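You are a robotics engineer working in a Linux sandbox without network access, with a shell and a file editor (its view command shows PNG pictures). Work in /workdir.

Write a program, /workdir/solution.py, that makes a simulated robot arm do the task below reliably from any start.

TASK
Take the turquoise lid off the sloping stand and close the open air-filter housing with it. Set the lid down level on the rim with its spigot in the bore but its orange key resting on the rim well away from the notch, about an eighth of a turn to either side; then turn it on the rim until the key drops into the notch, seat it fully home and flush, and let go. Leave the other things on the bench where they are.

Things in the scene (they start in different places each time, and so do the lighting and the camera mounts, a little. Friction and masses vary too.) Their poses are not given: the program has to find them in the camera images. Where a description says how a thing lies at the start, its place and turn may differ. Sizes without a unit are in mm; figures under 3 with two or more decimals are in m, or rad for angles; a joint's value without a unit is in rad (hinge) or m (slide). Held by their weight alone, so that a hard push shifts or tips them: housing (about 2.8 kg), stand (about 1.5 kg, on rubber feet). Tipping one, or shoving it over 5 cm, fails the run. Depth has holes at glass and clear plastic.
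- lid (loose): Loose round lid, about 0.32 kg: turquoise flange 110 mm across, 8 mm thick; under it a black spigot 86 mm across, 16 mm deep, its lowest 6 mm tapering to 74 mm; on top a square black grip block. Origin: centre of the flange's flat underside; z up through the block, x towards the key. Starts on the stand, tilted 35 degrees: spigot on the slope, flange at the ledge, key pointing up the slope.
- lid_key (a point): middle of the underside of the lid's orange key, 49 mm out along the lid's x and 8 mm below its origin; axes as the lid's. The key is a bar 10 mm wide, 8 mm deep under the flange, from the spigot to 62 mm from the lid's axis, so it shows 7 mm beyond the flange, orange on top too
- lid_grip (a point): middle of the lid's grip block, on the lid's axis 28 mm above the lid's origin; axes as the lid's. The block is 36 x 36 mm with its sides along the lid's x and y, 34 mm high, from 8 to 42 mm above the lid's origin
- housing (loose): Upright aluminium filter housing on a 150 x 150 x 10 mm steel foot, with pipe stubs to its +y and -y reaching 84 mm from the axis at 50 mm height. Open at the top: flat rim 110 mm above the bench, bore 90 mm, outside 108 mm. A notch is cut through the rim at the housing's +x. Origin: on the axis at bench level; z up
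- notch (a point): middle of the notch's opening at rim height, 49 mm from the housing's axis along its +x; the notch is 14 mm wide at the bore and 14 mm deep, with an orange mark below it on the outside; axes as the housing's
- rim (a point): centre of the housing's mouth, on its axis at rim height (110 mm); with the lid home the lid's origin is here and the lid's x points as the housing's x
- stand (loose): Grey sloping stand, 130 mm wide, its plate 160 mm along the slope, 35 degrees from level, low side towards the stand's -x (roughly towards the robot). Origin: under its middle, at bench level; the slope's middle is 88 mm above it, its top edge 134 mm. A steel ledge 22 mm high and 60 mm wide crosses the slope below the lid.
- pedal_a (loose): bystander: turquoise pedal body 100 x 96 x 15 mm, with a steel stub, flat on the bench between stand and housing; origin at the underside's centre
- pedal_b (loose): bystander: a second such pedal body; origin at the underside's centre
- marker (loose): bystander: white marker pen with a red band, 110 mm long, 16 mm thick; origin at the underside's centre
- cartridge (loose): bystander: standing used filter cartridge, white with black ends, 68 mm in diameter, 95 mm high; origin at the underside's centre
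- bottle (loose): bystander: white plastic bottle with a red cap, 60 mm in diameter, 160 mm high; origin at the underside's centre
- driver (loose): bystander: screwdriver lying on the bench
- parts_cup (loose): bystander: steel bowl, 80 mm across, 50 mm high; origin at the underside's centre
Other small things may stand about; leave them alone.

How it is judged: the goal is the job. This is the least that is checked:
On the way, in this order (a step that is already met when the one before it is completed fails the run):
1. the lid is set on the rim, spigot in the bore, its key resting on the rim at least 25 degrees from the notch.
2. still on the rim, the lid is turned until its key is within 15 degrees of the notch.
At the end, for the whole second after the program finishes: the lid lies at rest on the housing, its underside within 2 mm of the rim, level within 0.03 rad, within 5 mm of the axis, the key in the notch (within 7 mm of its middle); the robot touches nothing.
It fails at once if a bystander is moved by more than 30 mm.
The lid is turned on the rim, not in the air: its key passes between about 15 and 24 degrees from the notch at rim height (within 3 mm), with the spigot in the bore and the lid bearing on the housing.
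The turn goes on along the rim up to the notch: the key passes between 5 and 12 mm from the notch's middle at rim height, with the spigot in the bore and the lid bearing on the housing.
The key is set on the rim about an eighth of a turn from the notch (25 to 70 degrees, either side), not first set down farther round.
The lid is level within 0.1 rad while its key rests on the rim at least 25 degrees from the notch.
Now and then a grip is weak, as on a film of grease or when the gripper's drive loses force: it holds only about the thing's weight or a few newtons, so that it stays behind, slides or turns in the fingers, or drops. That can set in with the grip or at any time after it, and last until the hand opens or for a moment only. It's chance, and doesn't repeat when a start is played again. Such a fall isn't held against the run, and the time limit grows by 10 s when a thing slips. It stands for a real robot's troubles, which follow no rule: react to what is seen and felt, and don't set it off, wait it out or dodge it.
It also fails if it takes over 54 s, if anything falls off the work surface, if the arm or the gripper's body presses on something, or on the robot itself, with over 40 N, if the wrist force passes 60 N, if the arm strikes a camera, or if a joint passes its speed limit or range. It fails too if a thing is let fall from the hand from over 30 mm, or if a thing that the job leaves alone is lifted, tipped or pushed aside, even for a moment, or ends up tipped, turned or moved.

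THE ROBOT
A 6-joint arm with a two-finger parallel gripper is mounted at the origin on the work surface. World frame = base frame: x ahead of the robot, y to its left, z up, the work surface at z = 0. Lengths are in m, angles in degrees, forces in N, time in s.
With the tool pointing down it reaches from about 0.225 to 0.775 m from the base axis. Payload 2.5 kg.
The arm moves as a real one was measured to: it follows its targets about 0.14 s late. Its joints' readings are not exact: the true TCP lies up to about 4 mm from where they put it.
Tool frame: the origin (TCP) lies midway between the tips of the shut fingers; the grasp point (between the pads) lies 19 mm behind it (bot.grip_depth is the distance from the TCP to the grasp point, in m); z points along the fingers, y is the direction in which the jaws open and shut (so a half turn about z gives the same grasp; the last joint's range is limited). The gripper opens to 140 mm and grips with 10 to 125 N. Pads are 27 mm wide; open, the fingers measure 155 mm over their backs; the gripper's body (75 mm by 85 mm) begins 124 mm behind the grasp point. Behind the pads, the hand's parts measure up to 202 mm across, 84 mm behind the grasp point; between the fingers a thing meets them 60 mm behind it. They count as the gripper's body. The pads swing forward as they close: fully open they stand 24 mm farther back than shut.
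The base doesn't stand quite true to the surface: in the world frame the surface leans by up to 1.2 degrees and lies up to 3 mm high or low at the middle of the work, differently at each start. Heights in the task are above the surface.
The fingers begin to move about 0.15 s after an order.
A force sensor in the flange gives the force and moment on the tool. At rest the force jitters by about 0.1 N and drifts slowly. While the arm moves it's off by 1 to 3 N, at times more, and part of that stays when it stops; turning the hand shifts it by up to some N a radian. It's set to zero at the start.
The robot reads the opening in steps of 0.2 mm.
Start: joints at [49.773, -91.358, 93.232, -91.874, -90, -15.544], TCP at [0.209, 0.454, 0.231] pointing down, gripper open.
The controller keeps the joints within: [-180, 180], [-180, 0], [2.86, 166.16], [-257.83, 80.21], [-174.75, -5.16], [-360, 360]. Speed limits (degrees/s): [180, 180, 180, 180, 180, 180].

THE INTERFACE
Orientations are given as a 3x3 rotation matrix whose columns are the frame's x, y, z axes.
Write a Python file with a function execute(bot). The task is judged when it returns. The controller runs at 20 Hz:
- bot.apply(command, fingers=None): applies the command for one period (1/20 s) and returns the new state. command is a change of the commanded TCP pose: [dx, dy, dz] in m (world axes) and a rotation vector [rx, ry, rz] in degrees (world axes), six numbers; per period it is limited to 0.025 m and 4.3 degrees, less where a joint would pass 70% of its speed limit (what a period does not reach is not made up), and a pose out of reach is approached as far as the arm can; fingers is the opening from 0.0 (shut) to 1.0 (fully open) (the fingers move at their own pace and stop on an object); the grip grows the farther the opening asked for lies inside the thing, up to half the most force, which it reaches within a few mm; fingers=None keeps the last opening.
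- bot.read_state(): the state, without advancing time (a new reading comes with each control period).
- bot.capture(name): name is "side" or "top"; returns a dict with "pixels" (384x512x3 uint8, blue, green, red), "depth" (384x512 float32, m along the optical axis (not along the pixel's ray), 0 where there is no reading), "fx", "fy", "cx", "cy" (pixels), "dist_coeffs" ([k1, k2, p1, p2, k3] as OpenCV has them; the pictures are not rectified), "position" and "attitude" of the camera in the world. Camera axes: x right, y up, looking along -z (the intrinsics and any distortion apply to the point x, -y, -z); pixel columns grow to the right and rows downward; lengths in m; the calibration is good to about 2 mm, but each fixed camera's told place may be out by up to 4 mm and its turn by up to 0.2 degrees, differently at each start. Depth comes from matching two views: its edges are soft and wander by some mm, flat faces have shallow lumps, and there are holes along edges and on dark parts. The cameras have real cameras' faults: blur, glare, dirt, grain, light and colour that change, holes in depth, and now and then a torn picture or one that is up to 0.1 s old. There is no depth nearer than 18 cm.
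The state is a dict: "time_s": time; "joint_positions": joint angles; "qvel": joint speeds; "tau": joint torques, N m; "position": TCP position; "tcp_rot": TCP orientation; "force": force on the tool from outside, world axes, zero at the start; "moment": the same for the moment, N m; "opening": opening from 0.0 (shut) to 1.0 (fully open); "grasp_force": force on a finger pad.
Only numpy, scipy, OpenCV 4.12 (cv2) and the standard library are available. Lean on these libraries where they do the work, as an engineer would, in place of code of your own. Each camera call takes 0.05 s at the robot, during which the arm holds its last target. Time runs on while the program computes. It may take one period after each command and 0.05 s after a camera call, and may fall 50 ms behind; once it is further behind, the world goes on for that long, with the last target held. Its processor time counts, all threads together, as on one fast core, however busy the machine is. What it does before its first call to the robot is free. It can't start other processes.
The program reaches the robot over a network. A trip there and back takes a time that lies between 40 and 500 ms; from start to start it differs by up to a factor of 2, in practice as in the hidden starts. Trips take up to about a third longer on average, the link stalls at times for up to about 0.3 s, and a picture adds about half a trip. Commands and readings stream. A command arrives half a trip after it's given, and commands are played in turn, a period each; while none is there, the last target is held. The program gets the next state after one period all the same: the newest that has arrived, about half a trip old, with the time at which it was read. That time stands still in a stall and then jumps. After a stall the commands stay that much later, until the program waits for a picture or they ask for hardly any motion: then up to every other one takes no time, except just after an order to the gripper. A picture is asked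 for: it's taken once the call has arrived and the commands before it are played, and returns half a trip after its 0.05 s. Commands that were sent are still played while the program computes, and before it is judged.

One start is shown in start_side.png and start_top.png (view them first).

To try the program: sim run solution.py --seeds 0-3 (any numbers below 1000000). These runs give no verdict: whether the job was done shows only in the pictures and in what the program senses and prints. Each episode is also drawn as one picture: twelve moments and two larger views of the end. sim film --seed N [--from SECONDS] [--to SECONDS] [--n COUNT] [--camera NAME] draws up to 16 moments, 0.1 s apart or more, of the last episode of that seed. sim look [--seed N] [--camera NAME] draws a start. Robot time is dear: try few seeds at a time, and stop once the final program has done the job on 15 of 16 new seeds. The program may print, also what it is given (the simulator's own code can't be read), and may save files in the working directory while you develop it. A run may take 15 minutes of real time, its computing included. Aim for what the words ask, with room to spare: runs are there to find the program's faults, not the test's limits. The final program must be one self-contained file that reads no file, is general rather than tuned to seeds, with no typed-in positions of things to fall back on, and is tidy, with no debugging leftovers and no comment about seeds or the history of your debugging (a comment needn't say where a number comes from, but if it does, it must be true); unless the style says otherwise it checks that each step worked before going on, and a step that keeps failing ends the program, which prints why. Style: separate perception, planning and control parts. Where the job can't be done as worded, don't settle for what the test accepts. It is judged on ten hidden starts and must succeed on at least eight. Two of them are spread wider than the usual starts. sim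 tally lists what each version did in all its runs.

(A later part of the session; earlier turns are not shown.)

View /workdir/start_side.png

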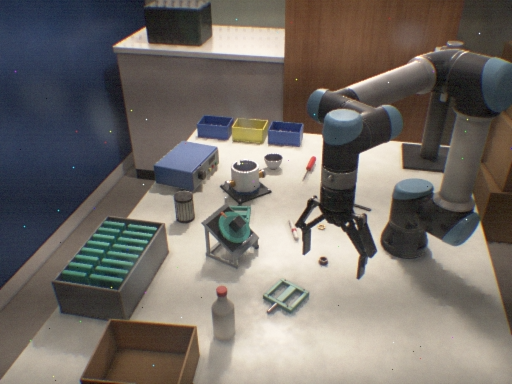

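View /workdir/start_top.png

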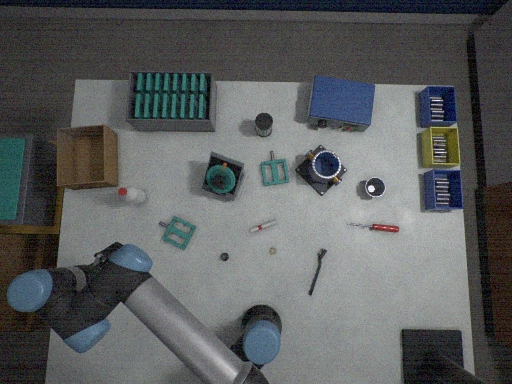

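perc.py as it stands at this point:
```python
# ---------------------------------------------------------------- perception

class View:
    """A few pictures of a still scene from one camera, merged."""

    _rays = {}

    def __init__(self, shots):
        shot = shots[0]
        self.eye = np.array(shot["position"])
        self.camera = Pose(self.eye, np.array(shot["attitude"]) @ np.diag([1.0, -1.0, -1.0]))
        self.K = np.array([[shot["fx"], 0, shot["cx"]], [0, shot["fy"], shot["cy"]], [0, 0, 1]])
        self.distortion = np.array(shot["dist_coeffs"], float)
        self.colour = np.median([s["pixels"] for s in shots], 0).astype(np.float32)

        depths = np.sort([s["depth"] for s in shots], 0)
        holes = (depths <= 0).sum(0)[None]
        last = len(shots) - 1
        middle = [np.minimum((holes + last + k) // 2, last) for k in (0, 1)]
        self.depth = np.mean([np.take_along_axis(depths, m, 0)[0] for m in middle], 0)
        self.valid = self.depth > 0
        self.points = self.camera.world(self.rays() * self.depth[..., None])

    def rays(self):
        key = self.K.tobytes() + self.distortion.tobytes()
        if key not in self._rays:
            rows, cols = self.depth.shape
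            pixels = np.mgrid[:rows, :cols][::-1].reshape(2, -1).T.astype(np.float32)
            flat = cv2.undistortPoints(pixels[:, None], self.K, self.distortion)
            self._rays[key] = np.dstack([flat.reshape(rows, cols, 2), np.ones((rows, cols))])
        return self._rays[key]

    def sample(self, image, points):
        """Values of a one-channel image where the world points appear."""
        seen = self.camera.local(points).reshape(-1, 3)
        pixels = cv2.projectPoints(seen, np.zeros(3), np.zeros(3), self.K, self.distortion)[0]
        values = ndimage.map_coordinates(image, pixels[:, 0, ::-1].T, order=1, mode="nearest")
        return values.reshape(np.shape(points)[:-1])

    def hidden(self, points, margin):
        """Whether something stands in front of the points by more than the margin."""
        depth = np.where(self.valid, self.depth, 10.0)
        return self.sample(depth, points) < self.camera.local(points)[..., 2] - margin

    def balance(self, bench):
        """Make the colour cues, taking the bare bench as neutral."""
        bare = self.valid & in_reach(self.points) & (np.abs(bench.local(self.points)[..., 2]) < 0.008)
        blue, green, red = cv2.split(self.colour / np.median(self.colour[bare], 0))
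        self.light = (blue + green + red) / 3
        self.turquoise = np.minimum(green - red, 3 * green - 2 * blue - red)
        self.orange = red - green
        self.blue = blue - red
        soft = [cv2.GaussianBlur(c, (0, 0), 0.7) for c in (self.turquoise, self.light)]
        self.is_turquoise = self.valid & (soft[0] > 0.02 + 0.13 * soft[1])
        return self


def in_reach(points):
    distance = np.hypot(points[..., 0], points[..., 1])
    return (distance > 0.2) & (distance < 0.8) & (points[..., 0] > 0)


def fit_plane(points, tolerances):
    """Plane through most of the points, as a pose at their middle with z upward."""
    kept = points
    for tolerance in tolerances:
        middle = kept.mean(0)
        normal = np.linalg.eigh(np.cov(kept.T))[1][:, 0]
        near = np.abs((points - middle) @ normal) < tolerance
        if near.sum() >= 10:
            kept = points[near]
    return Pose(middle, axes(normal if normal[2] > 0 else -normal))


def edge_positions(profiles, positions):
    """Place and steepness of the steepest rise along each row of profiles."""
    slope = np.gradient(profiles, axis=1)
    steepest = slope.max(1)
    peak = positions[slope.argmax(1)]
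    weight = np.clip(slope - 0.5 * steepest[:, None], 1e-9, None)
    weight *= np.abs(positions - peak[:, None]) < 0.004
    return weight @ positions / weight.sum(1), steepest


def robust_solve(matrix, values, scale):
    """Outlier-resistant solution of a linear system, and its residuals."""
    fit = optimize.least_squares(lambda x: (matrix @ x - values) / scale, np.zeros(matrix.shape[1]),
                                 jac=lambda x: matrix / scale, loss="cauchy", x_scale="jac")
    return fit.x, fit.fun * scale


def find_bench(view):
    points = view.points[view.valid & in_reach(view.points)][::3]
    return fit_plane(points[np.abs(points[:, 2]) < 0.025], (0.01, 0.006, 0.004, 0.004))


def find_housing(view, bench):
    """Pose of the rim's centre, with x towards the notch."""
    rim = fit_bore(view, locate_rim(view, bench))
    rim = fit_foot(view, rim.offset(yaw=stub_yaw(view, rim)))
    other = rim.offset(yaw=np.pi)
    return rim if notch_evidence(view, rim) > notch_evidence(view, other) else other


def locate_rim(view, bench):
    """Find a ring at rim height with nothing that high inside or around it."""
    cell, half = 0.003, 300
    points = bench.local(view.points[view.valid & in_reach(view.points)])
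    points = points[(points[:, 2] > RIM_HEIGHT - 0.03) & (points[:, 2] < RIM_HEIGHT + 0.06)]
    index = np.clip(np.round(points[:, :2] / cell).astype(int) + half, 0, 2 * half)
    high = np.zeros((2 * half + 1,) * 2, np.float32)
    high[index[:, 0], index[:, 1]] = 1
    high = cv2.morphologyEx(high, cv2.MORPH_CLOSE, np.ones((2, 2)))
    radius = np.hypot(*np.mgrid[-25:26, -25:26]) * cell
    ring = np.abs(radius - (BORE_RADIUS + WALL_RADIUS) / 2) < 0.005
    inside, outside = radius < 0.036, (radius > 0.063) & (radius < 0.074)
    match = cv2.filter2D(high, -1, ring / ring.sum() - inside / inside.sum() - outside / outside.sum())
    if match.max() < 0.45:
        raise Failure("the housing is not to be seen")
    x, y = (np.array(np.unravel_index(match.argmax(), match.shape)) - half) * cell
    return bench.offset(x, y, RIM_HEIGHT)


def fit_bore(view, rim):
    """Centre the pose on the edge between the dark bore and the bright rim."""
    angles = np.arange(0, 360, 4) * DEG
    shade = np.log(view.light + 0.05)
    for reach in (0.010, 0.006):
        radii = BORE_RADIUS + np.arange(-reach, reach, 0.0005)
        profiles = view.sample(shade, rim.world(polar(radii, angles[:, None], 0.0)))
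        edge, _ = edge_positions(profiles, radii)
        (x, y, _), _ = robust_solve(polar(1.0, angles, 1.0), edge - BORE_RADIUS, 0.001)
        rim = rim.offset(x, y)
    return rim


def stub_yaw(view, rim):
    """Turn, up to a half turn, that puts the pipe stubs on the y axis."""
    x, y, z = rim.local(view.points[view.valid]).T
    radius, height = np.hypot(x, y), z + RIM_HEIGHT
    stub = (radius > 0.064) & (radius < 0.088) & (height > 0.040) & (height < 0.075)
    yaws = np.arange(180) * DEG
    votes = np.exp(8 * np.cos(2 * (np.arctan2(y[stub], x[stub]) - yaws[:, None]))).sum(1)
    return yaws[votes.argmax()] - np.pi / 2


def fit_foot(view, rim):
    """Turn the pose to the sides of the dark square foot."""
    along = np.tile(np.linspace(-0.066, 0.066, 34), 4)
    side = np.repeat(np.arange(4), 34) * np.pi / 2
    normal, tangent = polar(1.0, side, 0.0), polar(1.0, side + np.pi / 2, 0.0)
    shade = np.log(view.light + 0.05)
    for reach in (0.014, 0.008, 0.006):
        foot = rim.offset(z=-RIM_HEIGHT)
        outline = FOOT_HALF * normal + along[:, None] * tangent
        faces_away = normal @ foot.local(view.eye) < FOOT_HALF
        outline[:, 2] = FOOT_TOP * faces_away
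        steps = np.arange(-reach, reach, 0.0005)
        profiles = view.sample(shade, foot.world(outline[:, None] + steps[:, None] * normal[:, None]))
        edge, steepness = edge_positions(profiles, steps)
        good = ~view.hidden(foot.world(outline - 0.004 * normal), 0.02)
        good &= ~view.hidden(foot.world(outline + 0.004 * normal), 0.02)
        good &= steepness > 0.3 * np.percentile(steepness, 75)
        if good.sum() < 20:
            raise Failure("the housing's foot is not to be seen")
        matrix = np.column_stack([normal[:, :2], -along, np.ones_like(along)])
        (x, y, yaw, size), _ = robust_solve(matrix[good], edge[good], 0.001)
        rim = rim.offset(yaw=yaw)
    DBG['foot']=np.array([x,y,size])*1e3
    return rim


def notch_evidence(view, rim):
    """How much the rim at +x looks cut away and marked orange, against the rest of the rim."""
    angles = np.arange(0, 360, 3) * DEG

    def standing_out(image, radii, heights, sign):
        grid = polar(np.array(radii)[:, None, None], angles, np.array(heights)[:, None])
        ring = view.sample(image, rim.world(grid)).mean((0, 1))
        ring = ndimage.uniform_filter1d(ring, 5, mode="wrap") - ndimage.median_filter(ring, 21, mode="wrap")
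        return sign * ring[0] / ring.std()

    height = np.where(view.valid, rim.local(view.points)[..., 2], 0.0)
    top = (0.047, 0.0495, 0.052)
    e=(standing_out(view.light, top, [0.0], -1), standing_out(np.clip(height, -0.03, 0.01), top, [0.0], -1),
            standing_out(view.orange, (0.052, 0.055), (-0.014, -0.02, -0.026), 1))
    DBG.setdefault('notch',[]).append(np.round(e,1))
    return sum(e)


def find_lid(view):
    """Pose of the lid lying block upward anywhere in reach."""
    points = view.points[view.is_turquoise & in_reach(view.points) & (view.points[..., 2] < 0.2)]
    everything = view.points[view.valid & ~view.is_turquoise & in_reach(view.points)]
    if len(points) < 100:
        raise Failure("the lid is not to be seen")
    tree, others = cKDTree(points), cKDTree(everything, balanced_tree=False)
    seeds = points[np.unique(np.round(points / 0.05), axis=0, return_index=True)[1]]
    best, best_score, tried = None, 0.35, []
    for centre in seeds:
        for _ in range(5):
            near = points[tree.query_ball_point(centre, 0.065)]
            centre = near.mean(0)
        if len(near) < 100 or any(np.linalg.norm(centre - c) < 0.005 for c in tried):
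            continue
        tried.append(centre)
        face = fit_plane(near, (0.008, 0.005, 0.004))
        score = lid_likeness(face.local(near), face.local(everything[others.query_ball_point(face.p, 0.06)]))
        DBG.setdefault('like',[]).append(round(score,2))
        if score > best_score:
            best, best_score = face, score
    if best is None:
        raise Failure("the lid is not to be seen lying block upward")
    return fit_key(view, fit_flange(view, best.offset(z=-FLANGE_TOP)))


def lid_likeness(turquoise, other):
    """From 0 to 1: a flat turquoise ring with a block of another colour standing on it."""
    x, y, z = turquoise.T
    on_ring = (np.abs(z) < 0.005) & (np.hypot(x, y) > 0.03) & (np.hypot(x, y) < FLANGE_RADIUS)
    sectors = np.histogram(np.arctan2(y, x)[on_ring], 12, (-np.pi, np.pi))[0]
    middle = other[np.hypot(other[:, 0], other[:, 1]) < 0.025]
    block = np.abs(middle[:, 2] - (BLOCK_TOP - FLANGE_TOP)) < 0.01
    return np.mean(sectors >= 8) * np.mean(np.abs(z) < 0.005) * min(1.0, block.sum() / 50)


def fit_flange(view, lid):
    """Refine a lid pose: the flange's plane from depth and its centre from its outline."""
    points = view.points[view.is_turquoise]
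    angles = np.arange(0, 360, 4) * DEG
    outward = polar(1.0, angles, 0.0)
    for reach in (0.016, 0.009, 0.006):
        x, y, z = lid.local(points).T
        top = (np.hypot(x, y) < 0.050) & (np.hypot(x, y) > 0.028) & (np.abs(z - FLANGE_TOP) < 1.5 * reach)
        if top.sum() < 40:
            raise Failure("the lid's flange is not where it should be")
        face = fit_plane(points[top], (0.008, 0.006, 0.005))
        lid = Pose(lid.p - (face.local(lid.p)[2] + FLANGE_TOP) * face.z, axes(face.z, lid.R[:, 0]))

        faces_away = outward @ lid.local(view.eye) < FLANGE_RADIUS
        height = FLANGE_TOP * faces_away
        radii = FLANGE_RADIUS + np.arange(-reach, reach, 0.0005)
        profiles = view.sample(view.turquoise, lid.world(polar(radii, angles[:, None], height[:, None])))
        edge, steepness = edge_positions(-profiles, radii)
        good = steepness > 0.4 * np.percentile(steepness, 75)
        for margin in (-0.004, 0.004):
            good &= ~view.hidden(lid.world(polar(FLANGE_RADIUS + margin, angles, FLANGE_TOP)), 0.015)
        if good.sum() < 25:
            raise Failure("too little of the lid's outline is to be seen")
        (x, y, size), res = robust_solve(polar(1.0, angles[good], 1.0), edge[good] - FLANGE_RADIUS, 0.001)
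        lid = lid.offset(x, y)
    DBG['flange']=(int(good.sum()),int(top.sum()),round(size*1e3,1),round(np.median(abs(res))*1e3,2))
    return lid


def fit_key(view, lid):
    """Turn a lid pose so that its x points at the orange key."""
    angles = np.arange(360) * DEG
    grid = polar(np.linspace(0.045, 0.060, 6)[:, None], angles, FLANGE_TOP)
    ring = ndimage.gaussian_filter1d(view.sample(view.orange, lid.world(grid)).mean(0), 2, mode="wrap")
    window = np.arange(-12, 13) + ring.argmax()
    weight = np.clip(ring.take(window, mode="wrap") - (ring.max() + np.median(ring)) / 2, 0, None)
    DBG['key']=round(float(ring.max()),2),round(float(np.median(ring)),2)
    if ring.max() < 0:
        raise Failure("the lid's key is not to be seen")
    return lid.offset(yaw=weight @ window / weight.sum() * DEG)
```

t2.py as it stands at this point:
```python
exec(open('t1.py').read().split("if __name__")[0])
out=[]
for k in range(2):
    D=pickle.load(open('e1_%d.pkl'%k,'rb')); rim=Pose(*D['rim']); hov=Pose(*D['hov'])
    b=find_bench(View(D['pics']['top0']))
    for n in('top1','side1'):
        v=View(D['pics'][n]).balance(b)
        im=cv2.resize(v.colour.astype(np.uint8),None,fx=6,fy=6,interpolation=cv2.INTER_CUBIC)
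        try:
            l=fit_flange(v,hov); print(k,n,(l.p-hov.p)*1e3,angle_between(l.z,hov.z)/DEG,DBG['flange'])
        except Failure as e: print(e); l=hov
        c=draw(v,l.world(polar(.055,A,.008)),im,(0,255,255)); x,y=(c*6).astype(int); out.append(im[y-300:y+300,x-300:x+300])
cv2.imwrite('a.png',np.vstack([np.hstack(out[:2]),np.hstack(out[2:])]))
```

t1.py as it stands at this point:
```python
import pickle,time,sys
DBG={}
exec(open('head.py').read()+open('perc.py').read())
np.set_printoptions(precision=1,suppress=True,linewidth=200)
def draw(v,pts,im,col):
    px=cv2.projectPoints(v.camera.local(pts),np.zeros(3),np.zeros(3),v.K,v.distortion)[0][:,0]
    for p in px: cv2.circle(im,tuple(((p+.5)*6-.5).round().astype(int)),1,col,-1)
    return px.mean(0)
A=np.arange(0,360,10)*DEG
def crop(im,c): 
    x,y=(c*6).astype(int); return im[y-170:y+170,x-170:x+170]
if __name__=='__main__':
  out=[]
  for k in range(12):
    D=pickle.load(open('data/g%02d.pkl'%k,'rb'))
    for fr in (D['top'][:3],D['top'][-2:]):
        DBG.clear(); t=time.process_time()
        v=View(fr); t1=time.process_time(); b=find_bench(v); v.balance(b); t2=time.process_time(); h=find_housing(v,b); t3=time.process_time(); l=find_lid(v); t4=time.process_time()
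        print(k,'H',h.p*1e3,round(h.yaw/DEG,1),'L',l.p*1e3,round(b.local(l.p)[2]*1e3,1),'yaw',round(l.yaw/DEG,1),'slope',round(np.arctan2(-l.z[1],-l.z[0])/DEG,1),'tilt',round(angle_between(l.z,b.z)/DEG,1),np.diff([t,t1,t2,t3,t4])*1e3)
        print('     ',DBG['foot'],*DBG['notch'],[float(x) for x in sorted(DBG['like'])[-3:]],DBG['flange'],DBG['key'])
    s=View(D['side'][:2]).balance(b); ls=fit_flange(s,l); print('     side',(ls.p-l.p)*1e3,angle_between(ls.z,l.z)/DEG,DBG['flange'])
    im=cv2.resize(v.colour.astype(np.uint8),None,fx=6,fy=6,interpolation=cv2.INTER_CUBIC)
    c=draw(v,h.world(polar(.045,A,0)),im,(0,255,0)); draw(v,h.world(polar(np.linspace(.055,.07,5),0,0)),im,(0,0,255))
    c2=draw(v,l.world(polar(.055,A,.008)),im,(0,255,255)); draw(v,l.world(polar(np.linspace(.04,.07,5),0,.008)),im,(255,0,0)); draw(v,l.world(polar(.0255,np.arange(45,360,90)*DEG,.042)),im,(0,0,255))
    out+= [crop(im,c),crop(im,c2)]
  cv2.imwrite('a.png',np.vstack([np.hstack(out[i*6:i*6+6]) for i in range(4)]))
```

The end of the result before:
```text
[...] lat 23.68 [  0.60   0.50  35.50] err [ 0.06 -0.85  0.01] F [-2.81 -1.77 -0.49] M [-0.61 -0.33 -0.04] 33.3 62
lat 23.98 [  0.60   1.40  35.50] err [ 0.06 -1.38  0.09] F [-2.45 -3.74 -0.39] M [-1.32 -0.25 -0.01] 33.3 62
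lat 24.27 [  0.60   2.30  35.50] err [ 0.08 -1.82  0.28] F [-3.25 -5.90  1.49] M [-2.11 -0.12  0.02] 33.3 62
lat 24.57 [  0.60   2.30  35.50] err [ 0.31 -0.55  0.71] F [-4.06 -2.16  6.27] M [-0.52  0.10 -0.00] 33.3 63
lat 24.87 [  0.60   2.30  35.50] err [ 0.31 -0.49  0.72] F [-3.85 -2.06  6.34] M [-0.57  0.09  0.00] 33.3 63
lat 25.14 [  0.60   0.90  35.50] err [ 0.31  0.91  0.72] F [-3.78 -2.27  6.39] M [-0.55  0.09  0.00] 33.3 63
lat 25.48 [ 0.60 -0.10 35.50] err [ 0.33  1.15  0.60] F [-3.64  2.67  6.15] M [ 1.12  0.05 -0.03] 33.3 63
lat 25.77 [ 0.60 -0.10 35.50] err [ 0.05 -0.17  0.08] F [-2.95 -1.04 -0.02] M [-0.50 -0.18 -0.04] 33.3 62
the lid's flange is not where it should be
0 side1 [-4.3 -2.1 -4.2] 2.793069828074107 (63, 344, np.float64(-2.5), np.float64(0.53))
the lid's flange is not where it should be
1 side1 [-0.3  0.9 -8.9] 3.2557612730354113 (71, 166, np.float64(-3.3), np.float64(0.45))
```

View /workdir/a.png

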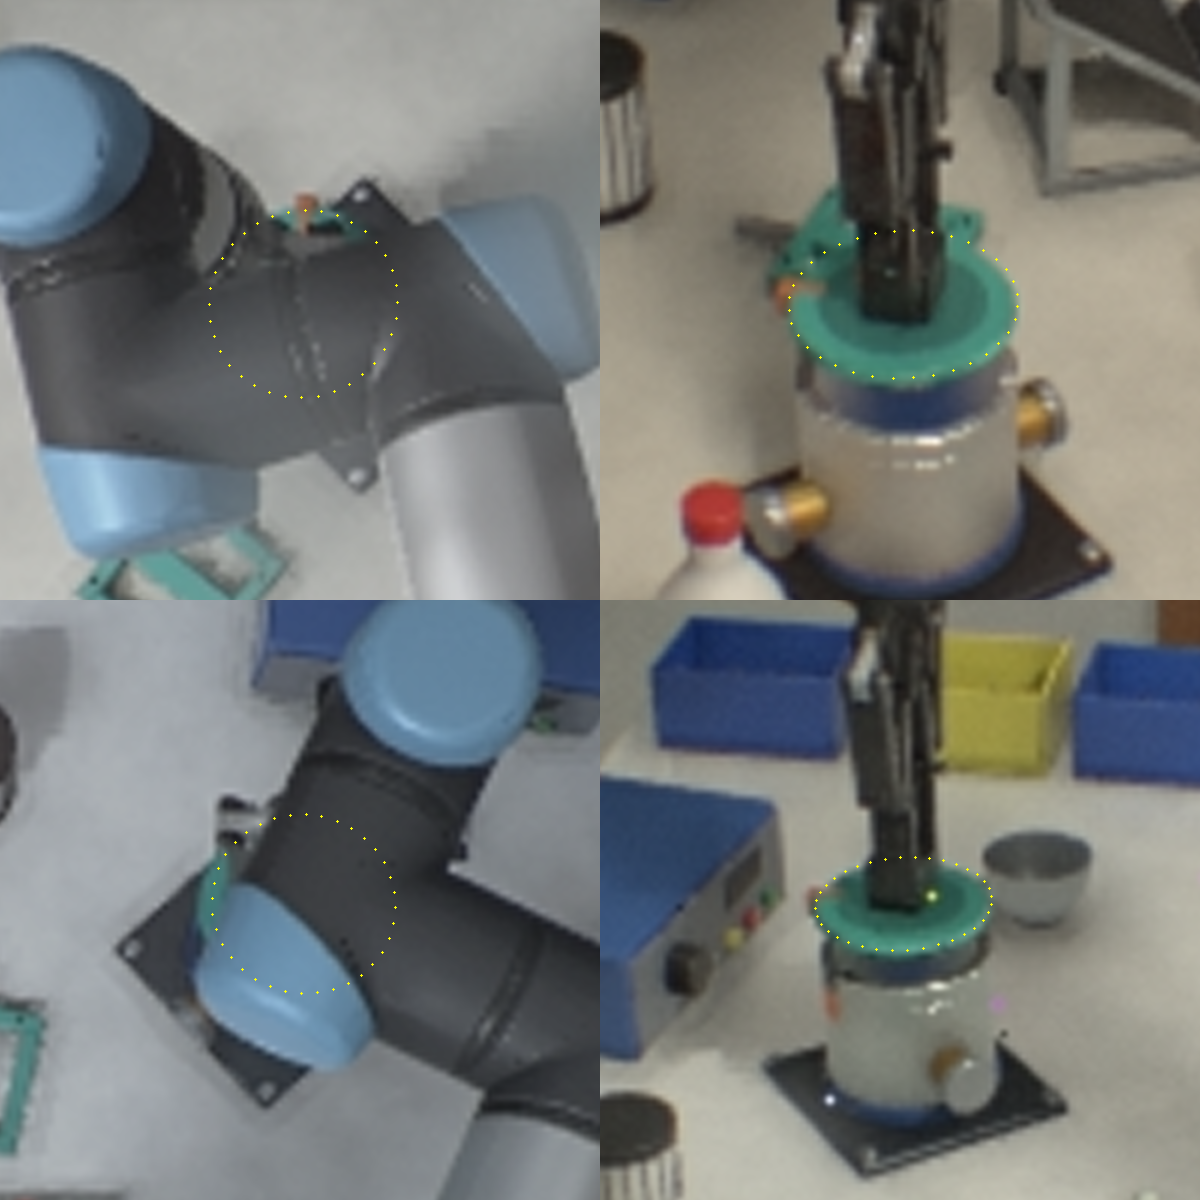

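```bash
cd /workdir; python3 - <<'E'
s=open('perc.py').read()
a=s.index('def fit_flange'); b=s.index('def fit_key')
s=s[:a]+'''def fit_flange(view, lid):
    """Refine a lid pose, all but its turn, on the flange's outline and the depth of its top."""
    points = view.points[view.is_turquoise]
    angles = np.arange(0, 360, 4) * DEG
    outward = polar(1.0, angles, 0.0)
    for reach in (0.012, 0.008, 0.005, 0.005):
        x, y, z = lid.local(points).T
        top = (np.hypot(x, y) < 0.048) & (np.hypot(x, y) > 0.028) & (np.abs(z - FLANGE_TOP) < 1.5 * reach)
        zero = np.zeros(top.sum())
        depth_rows = np.column_stack([zero, zero, zero + 1, y[top], -x[top], zero])

        # Seen at a slant, an edge that rises seems to move away from the camera.
        eye = lid.local(view.eye)
        slant = (outward @ eye - FLANGE_RADIUS) / eye[2]
        stretch = np.hypot(1, slant)
        height = FLANGE_TOP * (slant < 0)
        steps = np.arange(-reach, reach, 0.0005)
        grid = polar(FLANGE_RADIUS + stretch[:, None] * steps, angles[:, None], height[:, None])
        edge, steepness = edge_positions(-view.sample(view.turquoise, lid.world(grid)), steps)
        good = steepness > 0.4 * np.percentile(steepness, 75)
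        for margin in (-0.004, 0.004):
            good &= ~view.hidden(lid.world(polar(FLANGE_RADIUS + margin, angles, FLANGE_TOP)), 0.025)
        if good.sum() < 25 or top.sum() < 40:
            raise Failure("too little of the lid's flange is to be seen")
        cos, sin = outward[:, 0], outward[:, 1]
        edge_rows = np.column_stack([cos, sin, -slant, -slant * FLANGE_RADIUS * sin,
                                     slant * FLANGE_RADIUS * cos, stretch]) / stretch[:, None]

        trust = DBG.get('trust',0.25)  # of a depth point, against a point of the outline
        change, res = robust_solve(np.vstack([edge_rows[good], trust * depth_rows]),
                                 np.r_[edge[good], trust * (z[top] - FLANGE_TOP)], 0.001)
        lid = lid @ Pose(change[:3], turn([*change[3:5], 0]))
    DBG['flange']=(int(good.sum()),int(top.sum()),round(float(change[5]*1e3),1),round(float(np.median(abs(res[:good.sum()]))*1e3),2))
    return lid


'''+s[b:]+'''def refit_rim(view, rim):
    """The rim as a camera at the side places it: by the housing's wall and the bench around it."""
    points = view.points[view.valid & ~view.is_turquoise]
    points = points[np.linalg.norm(points - rim.p, axis=1) < 0.25]
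    for reach in (0.016, 0.008, 0.006):
        x, y, z = rim.local(points).T
        radius, height = np.hypot(x, y), z + RIM_HEIGHT
        eye = rim.local(view.eye)
        facing = (x * eye[0] + y * eye[1]) / (radius * np.hypot(eye[0], eye[1]))
        wall = (np.abs(radius - WALL_RADIUS) < reach) & (height > 0.03) & (height < 0.095) & (facing > 0.5)
        ground = (radius > 0.11) & (np.abs(height) < reach)
        if wall.sum() < 60 or ground.sum() < 200:
            raise Failure("too little of the housing is to be seen from the side")
        (dx, dy), res = robust_solve(np.column_stack([x, y])[wall] / radius[wall, None],
                                   radius[wall] - WALL_RADIUS, 0.003)
        rim = rim.offset(dx, dy, np.median(height[ground]))
    DBG['wall']=int(wall.sum()),round(float(np.std(res)*1e3),1)
    return rim


'''
open('perc.py','w').write(s)
E
cat > t2.py <<'E'
exec(open('t1.py').read().split("if __name__")[0])
for tr in (.25,.1):
  print('trust',tr)
  for k in range(12):
    D=pickle.load(open('data/g%02d.pkl'%k,'rb')); DBG['trust']=.25
    v=View(D['top'][:3]); b=find_bench(v); v.balance(b); h=find_housing(v,b); l=find_lid(v); f=DBG['flange']
    DBG['trust']=tr
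    s=View(D['side'][:3]).balance(b); ls=fit_flange(s,l); hs=refit_rim(s,h)
    print(k,'h %.1f yaw %.1f slope %.1f tilt %.1f'%(b.local(l.p)[2]*1e3,l.yaw/DEG,np.arctan2(-l.z[1],-l.z[0])/DEG,angle_between(l.z,b.z)/DEG),f,'side lid',(ls.p-l.p)*1e3,rotvec(l.R.T@ls.R)/DEG,'rim',(hs.p-h.p)*1e3,DBG['flange'],DBG['wall'])
  for k in range(2):
    D=pickle.load(open('e1_%d.pkl'%k,'rb')); rim=Pose(*D['rim']); hov=Pose(*D['hov'])
    b=find_bench(View(D['pics']['top0']))
    for sl in (slice(0,3),slice(0,1),slice(1,2),slice(2,3)):
        v=View(D['pics']['side1'][sl]).balance(b)
        l=fit_flange(v,hov); r=refit_rim(v,rim); print(k,(l.p-hov.p)*1e3,(r.p-rim.p)*1e3,'diff',(l.p-hov.p-r.p+rim.p)*1e3,rotvec(l.R@hov.R.T)/DEG,DBG['flange'],DBG['wall'])
E
OMP_NUM_THREADS=1 python3 t2.py
```

```text
trust 0.25
0 h 101.9 yaw 27.8 slope 27.6 tilt 34.9 (90, 260, -0.5, 0.56) side lid [-6.8 -5.  -7.5] [-2.6  2.   0. ] rim [-5.8 -3.4 -4.8] (72, 82, -1.8, 0.65) (533, 1.9)
1 h 101.3 yaw -15.1 slope -14.5 tilt 34.6 (90, 256, -0.5, 0.55) side lid [ 2.1 -5.5 -4.1] [ 1.1 -2.   0. ] rim [ 1.8 -8.1 -2.1] (80, 337, -0.9, 0.45) (295, 2.8)
2 h 100.5 yaw -7.9 slope -8.7 tilt 34.0 (90, 300, -0.8, 0.36) side lid [ 5.8  0.9 -4.8] [ 1.4 -2.3  0. ] rim [ 3.7  4.6 -3.6] (78, 174, -1.3, 0.66) (434, 2.4)
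3 h 101.2 yaw -41.6 slope -40.3 tilt 34.7 (90, 316, -0.1, 0.63) side lid [ 3.5  4.4 -2.2] [-4.8 -0.6 -0. ] rim [ 1.3  3.7 -1.9] (90, 202, -1.1, 0.88) (496, 2.0)
4 h 101.0 yaw -6.3 slope -5.8 tilt 34.7 (90, 244, -0.6, 0.56) side lid [-0.9  5.  -0.6] [ 1.1  1.1 -0. ] rim [-0.1 -0.5 -1. ] (77, 295, -1.2, 0.42) (261, 2.7)
5 h 100.6 yaw -32.0 slope -28.2 tilt 35.5 (89, 255, -1.0, 0.5) side lid [0.2 1.1 2.9] [0.8 0.2 0. ] rim [5.  2.  1.2] (87, 349, -0.9, 0.46) (281, 2.8)
6 h 100.5 yaw 22.7 slope 22.9 tilt 35.4 (90, 279, -0.6, 0.77) side lid [0.5 3.6 0.8] [-2.4  0.4  0. ] rim [2.6 4.1 0.5] (75, 113, -1.7, 0.34) (430, 2.4)
7 h 101.5 yaw 17.9 slope 21.2 tilt 34.7 (90, 292, -0.3, 0.43) side lid [ 4.1  2.6 -0.8] [-1.   0.6  0. ] rim [ 7.3  0.5 -1. ] (72, 170, -1.8, 0.39) (304, 2.6)
8 h 100.4 yaw -11.1 slope -12.5 tilt 36.8 (90, 299, -0.4, 0.39) side lid [-3.3 -0.7  3.5] [ 1.2  1.9 -0. ] rim [-2.8 -0.5  1.1] (80, 144, -0.5, 0.68) (471, 2.1)
9 h 101.0 yaw 29.6 slope 27.5 tilt 34.6 (90, 304, -0.3, 1.07) side lid [ -1.4   1.5 -10.2] [ 1.2  0.6 -0. ] rim [  0.2   3.9 -10.9] (67, 138, -0.8, 0.31) (269, 2.7)
10 h 101.4 yaw -38.6 slope -38.0 tilt 35.2 (90, 299, -0.7, 0.34) side lid [ 8.9  1.2 -0.3] [ 0.8 -1.1 -0. ] rim [8.7 3.1 0.8] (90, 167, -0.6, 0.74) (556, 1.7)
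11 h 101.3 yaw 9.5 slope 9.2 tilt 35.7 (90, 267, -0.3, 0.51) side lid [ 0.3  1.  -5.2] [ 0.1 -0.   0. ] rim [-1.6  4.5 -3.5] (79, 103, 0.1, 0.84) (421, 2.4)
0 [-4.4 -1.4 -3.8] [-5.6 -3.8 -4.7] diff [1.2 2.4 0.9] [-2.8 -1.1 -0. ] (63, 295, -2.0, 0.27) (537, 1.9)
0 [-4.6 -1.7 -3.9] [-5.8 -3.4 -4.5] diff [1.2 1.7 0.6] [-3.9 -0.4 -0. ] (63, 287, -2.3, 0.36) (532, 2.4)
0 [-4.3 -1.3 -3.9] [-5.4 -4.4 -4.8] diff [1.1 3.1 0.8] [-2.7 -1.1 -0. ] (63, 303, -2.0, 0.27) (521, 2.5)
0 [-4.  -1.3 -3.9] [-5.3 -3.6 -4.6] diff [1.2 2.3 0.6] [-2.1 -1.7 -0. ] (62, 288, -1.8, 0.25) (517, 2.4)
1 [-0.4  1.6 -8.5] [ 2.1 -9.9 -2.8] diff [-2.5 11.4 -5.6] [-3.7 -0.3  0.1] (74, 143, -2.4, 0.33) (287, 2.7)
1 [-0.8  3.5 -7. ] [ 2.3 -9.2 -2.9] diff [-3.1 12.7 -4.1] [-4.1 -0.8  0.1] (73, 134, -2.4, 0.3) (251, 3.0)
1 [ 0.3 -0.  -9.3] [  1.3 -10.2  -2.5] diff [-1.  10.2 -6.8] [-3.7 -0.4  0.1] (73, 121, -2.3, 0.37) (240, 2.9)
1 [ 0.3 -0.1 -9.3] [ 2.1 -9.3 -2.7] diff [-1.8  9.2 -6.6] [-4.  -0.7  0.1] (75, 138, -2.3, 0.37) (246, 2.9)
trust 0.1
0 h 101.9 yaw 27.8 slope 27.6 tilt 34.9 (90, 260, -0.5, 0.56) side lid [-7.  -5.1 -7.7] [-3.5  2.8 -0. ] rim [-5.8 -3.4 -4.8] (71, 87, -2.2, 0.6) (533, 1.9)
1 h 101.3 yaw -15.1 slope -14.5 tilt 34.6 (90, 256, -0.5, 0.55) side lid [ 2.3 -5.5 -4.3] [ 2.6 -1.9  0. ] rim [ 1.8 -8.1 -2.1] (80, 339, -0.6, 0.35) (295, 2.8)
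2 h 100.5 yaw -7.9 slope -8.7 tilt 34.0 (90, 300, -0.8, 0.36) side lid [ 5.7  0.7 -4.7] [ 0.9 -2.   0. ] rim [ 3.7  4.6 -3.6] (78, 174, -1.4, 0.67) (434, 2.4)
3 h 101.2 yaw -41.6 slope -40.3 tilt 34.7 (90, 316, -0.1, 0.63) side lid [ 3.5  4.3 -2.3] [-4.2  0.  -0. ] rim [ 1.3  3.7 -1.9] (90, 203, -1.0, 0.78) (496, 2.0)
4 h 101.0 yaw -6.3 slope -5.8 tilt 34.7 (90, 244, -0.6, 0.56) side lid [-0.9  5.  -0.8] [ 1.7  1.3 -0. ] rim [-0.1 -0.5 -1. ] (77, 288, -1.0, 0.46) (261, 2.7)
5 h 100.6 yaw -32.0 slope -28.2 tilt 35.5 (89, 255, -1.0, 0.5) side lid [0.3 1.  2.8] [1.3 0.1 0. ] rim [5.  2.  1.2] (87, 348, -0.8, 0.47) (281, 2.8)
6 h 100.5 yaw 22.7 slope 22.9 tilt 35.4 (90, 279, -0.6, 0.77) side lid [0.4 3.6 0.9] [-2.9  0.6  0. ] rim [2.6 4.1 0.5] (75, 114, -1.9, 0.43) (430, 2.4)
7 h 101.5 yaw 17.9 slope 21.2 tilt 34.7 (90, 292, -0.3, 0.43) side lid [ 4.1  2.7 -0.8] [-1.2  1.1 -0. ] rim [ 7.3  0.5 -1. ] (72, 171, -1.9, 0.34) (304, 2.6)
8 h 100.4 yaw -11.1 slope -12.5 tilt 36.8 (90, 299, -0.4, 0.39) side lid [-3.3 -0.9  3.4] [ 1.2  1.3 -0. ] rim [-2.8 -0.5  1.1] (80, 151, -0.4, 0.67) (471, 2.1)
9 h 101.0 yaw 29.6 slope 27.5 tilt 34.6 (90, 304, -0.3, 1.07) side lid [ -1.5   1.5 -10.1] [ 0.7  0.5 -0. ] rim [  0.2   3.9 -10.9] (67, 134, -1.0, 0.33) (269, 2.7)
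10 h 101.4 yaw -38.6 slope -38.0 tilt 35.2 (90, 299, -0.7, 0.34) side lid [ 8.5  1.  -0.6] [ 1.5 -0.7 -0. ] rim [8.7 3.1 0.8] (90, 167, -0.1, 0.84) (556, 1.7)
11 h 101.3 yaw 9.5 slope 9.2 tilt 35.7 (90, 267, -0.3, 0.51) side lid [-0.2  0.2 -5.4] [-0.8 -0.4  0. ] rim [-1.6  4.5 -3.5] (79, 119, -0.6, 0.79) (421, 2.4)
0 [-4.1 -1.6 -3.7] [-5.6 -3.8 -4.7] diff [1.4 2.2 1. ] [-2.9 -1.9 -0. ] (62, 290, -2.0, 0.3) (537, 1.9)
0 [-4.2 -1.7 -3.9] [-5.8 -3.4 -4.5] diff [1.6 1.6 0.6] [-3.2 -1.5 -0. ] (63, 284, -2.0, 0.29) (532, 2.4)
0 [-4.1 -1.6 -3.8] [-5.4 -4.4 -4.8] diff [1.4 2.8 0.9] [-2.8 -1.8 -0. ] (62, 298, -1.9, 0.27) (521, 2.5)
0 [-3.9 -1.6 -3.8] [-5.3 -3.6 -4.6] diff [1.3 2.  0.8] [-2.7 -2.2 -0. ] (62, 287, -1.9, 0.24) (517, 2.4)
1 [-0.2  1.4 -8.4] [ 2.1 -9.9 -2.8] diff [-2.4 11.3 -5.6] [-4.  -0.7  0.1] (73, 143, -2.4, 0.34) (287, 2.7)
1 [-0.6  3.1 -7. ] [ 2.3 -9.2 -2.9] diff [-2.9 12.4 -4.1] [-4.5 -1.2  0.1] (72, 135, -2.5, 0.28) (251, 3.0)
1 [ 0.4 -0.2 -9.2] [  1.3 -10.2  -2.5] diff [-0.9 10.1 -6.6] [-3.9 -0.8  0.1] (74, 120, -2.3, 0.37) (240, 2.9)
1 [ 0.4  0.  -9.1] [ 2.1 -9.3 -2.7] diff [-1.7  9.3 -6.4] [-4.2 -0.9  0.1] (74, 136, -2.4, 0.36) (246, 2.9)
```

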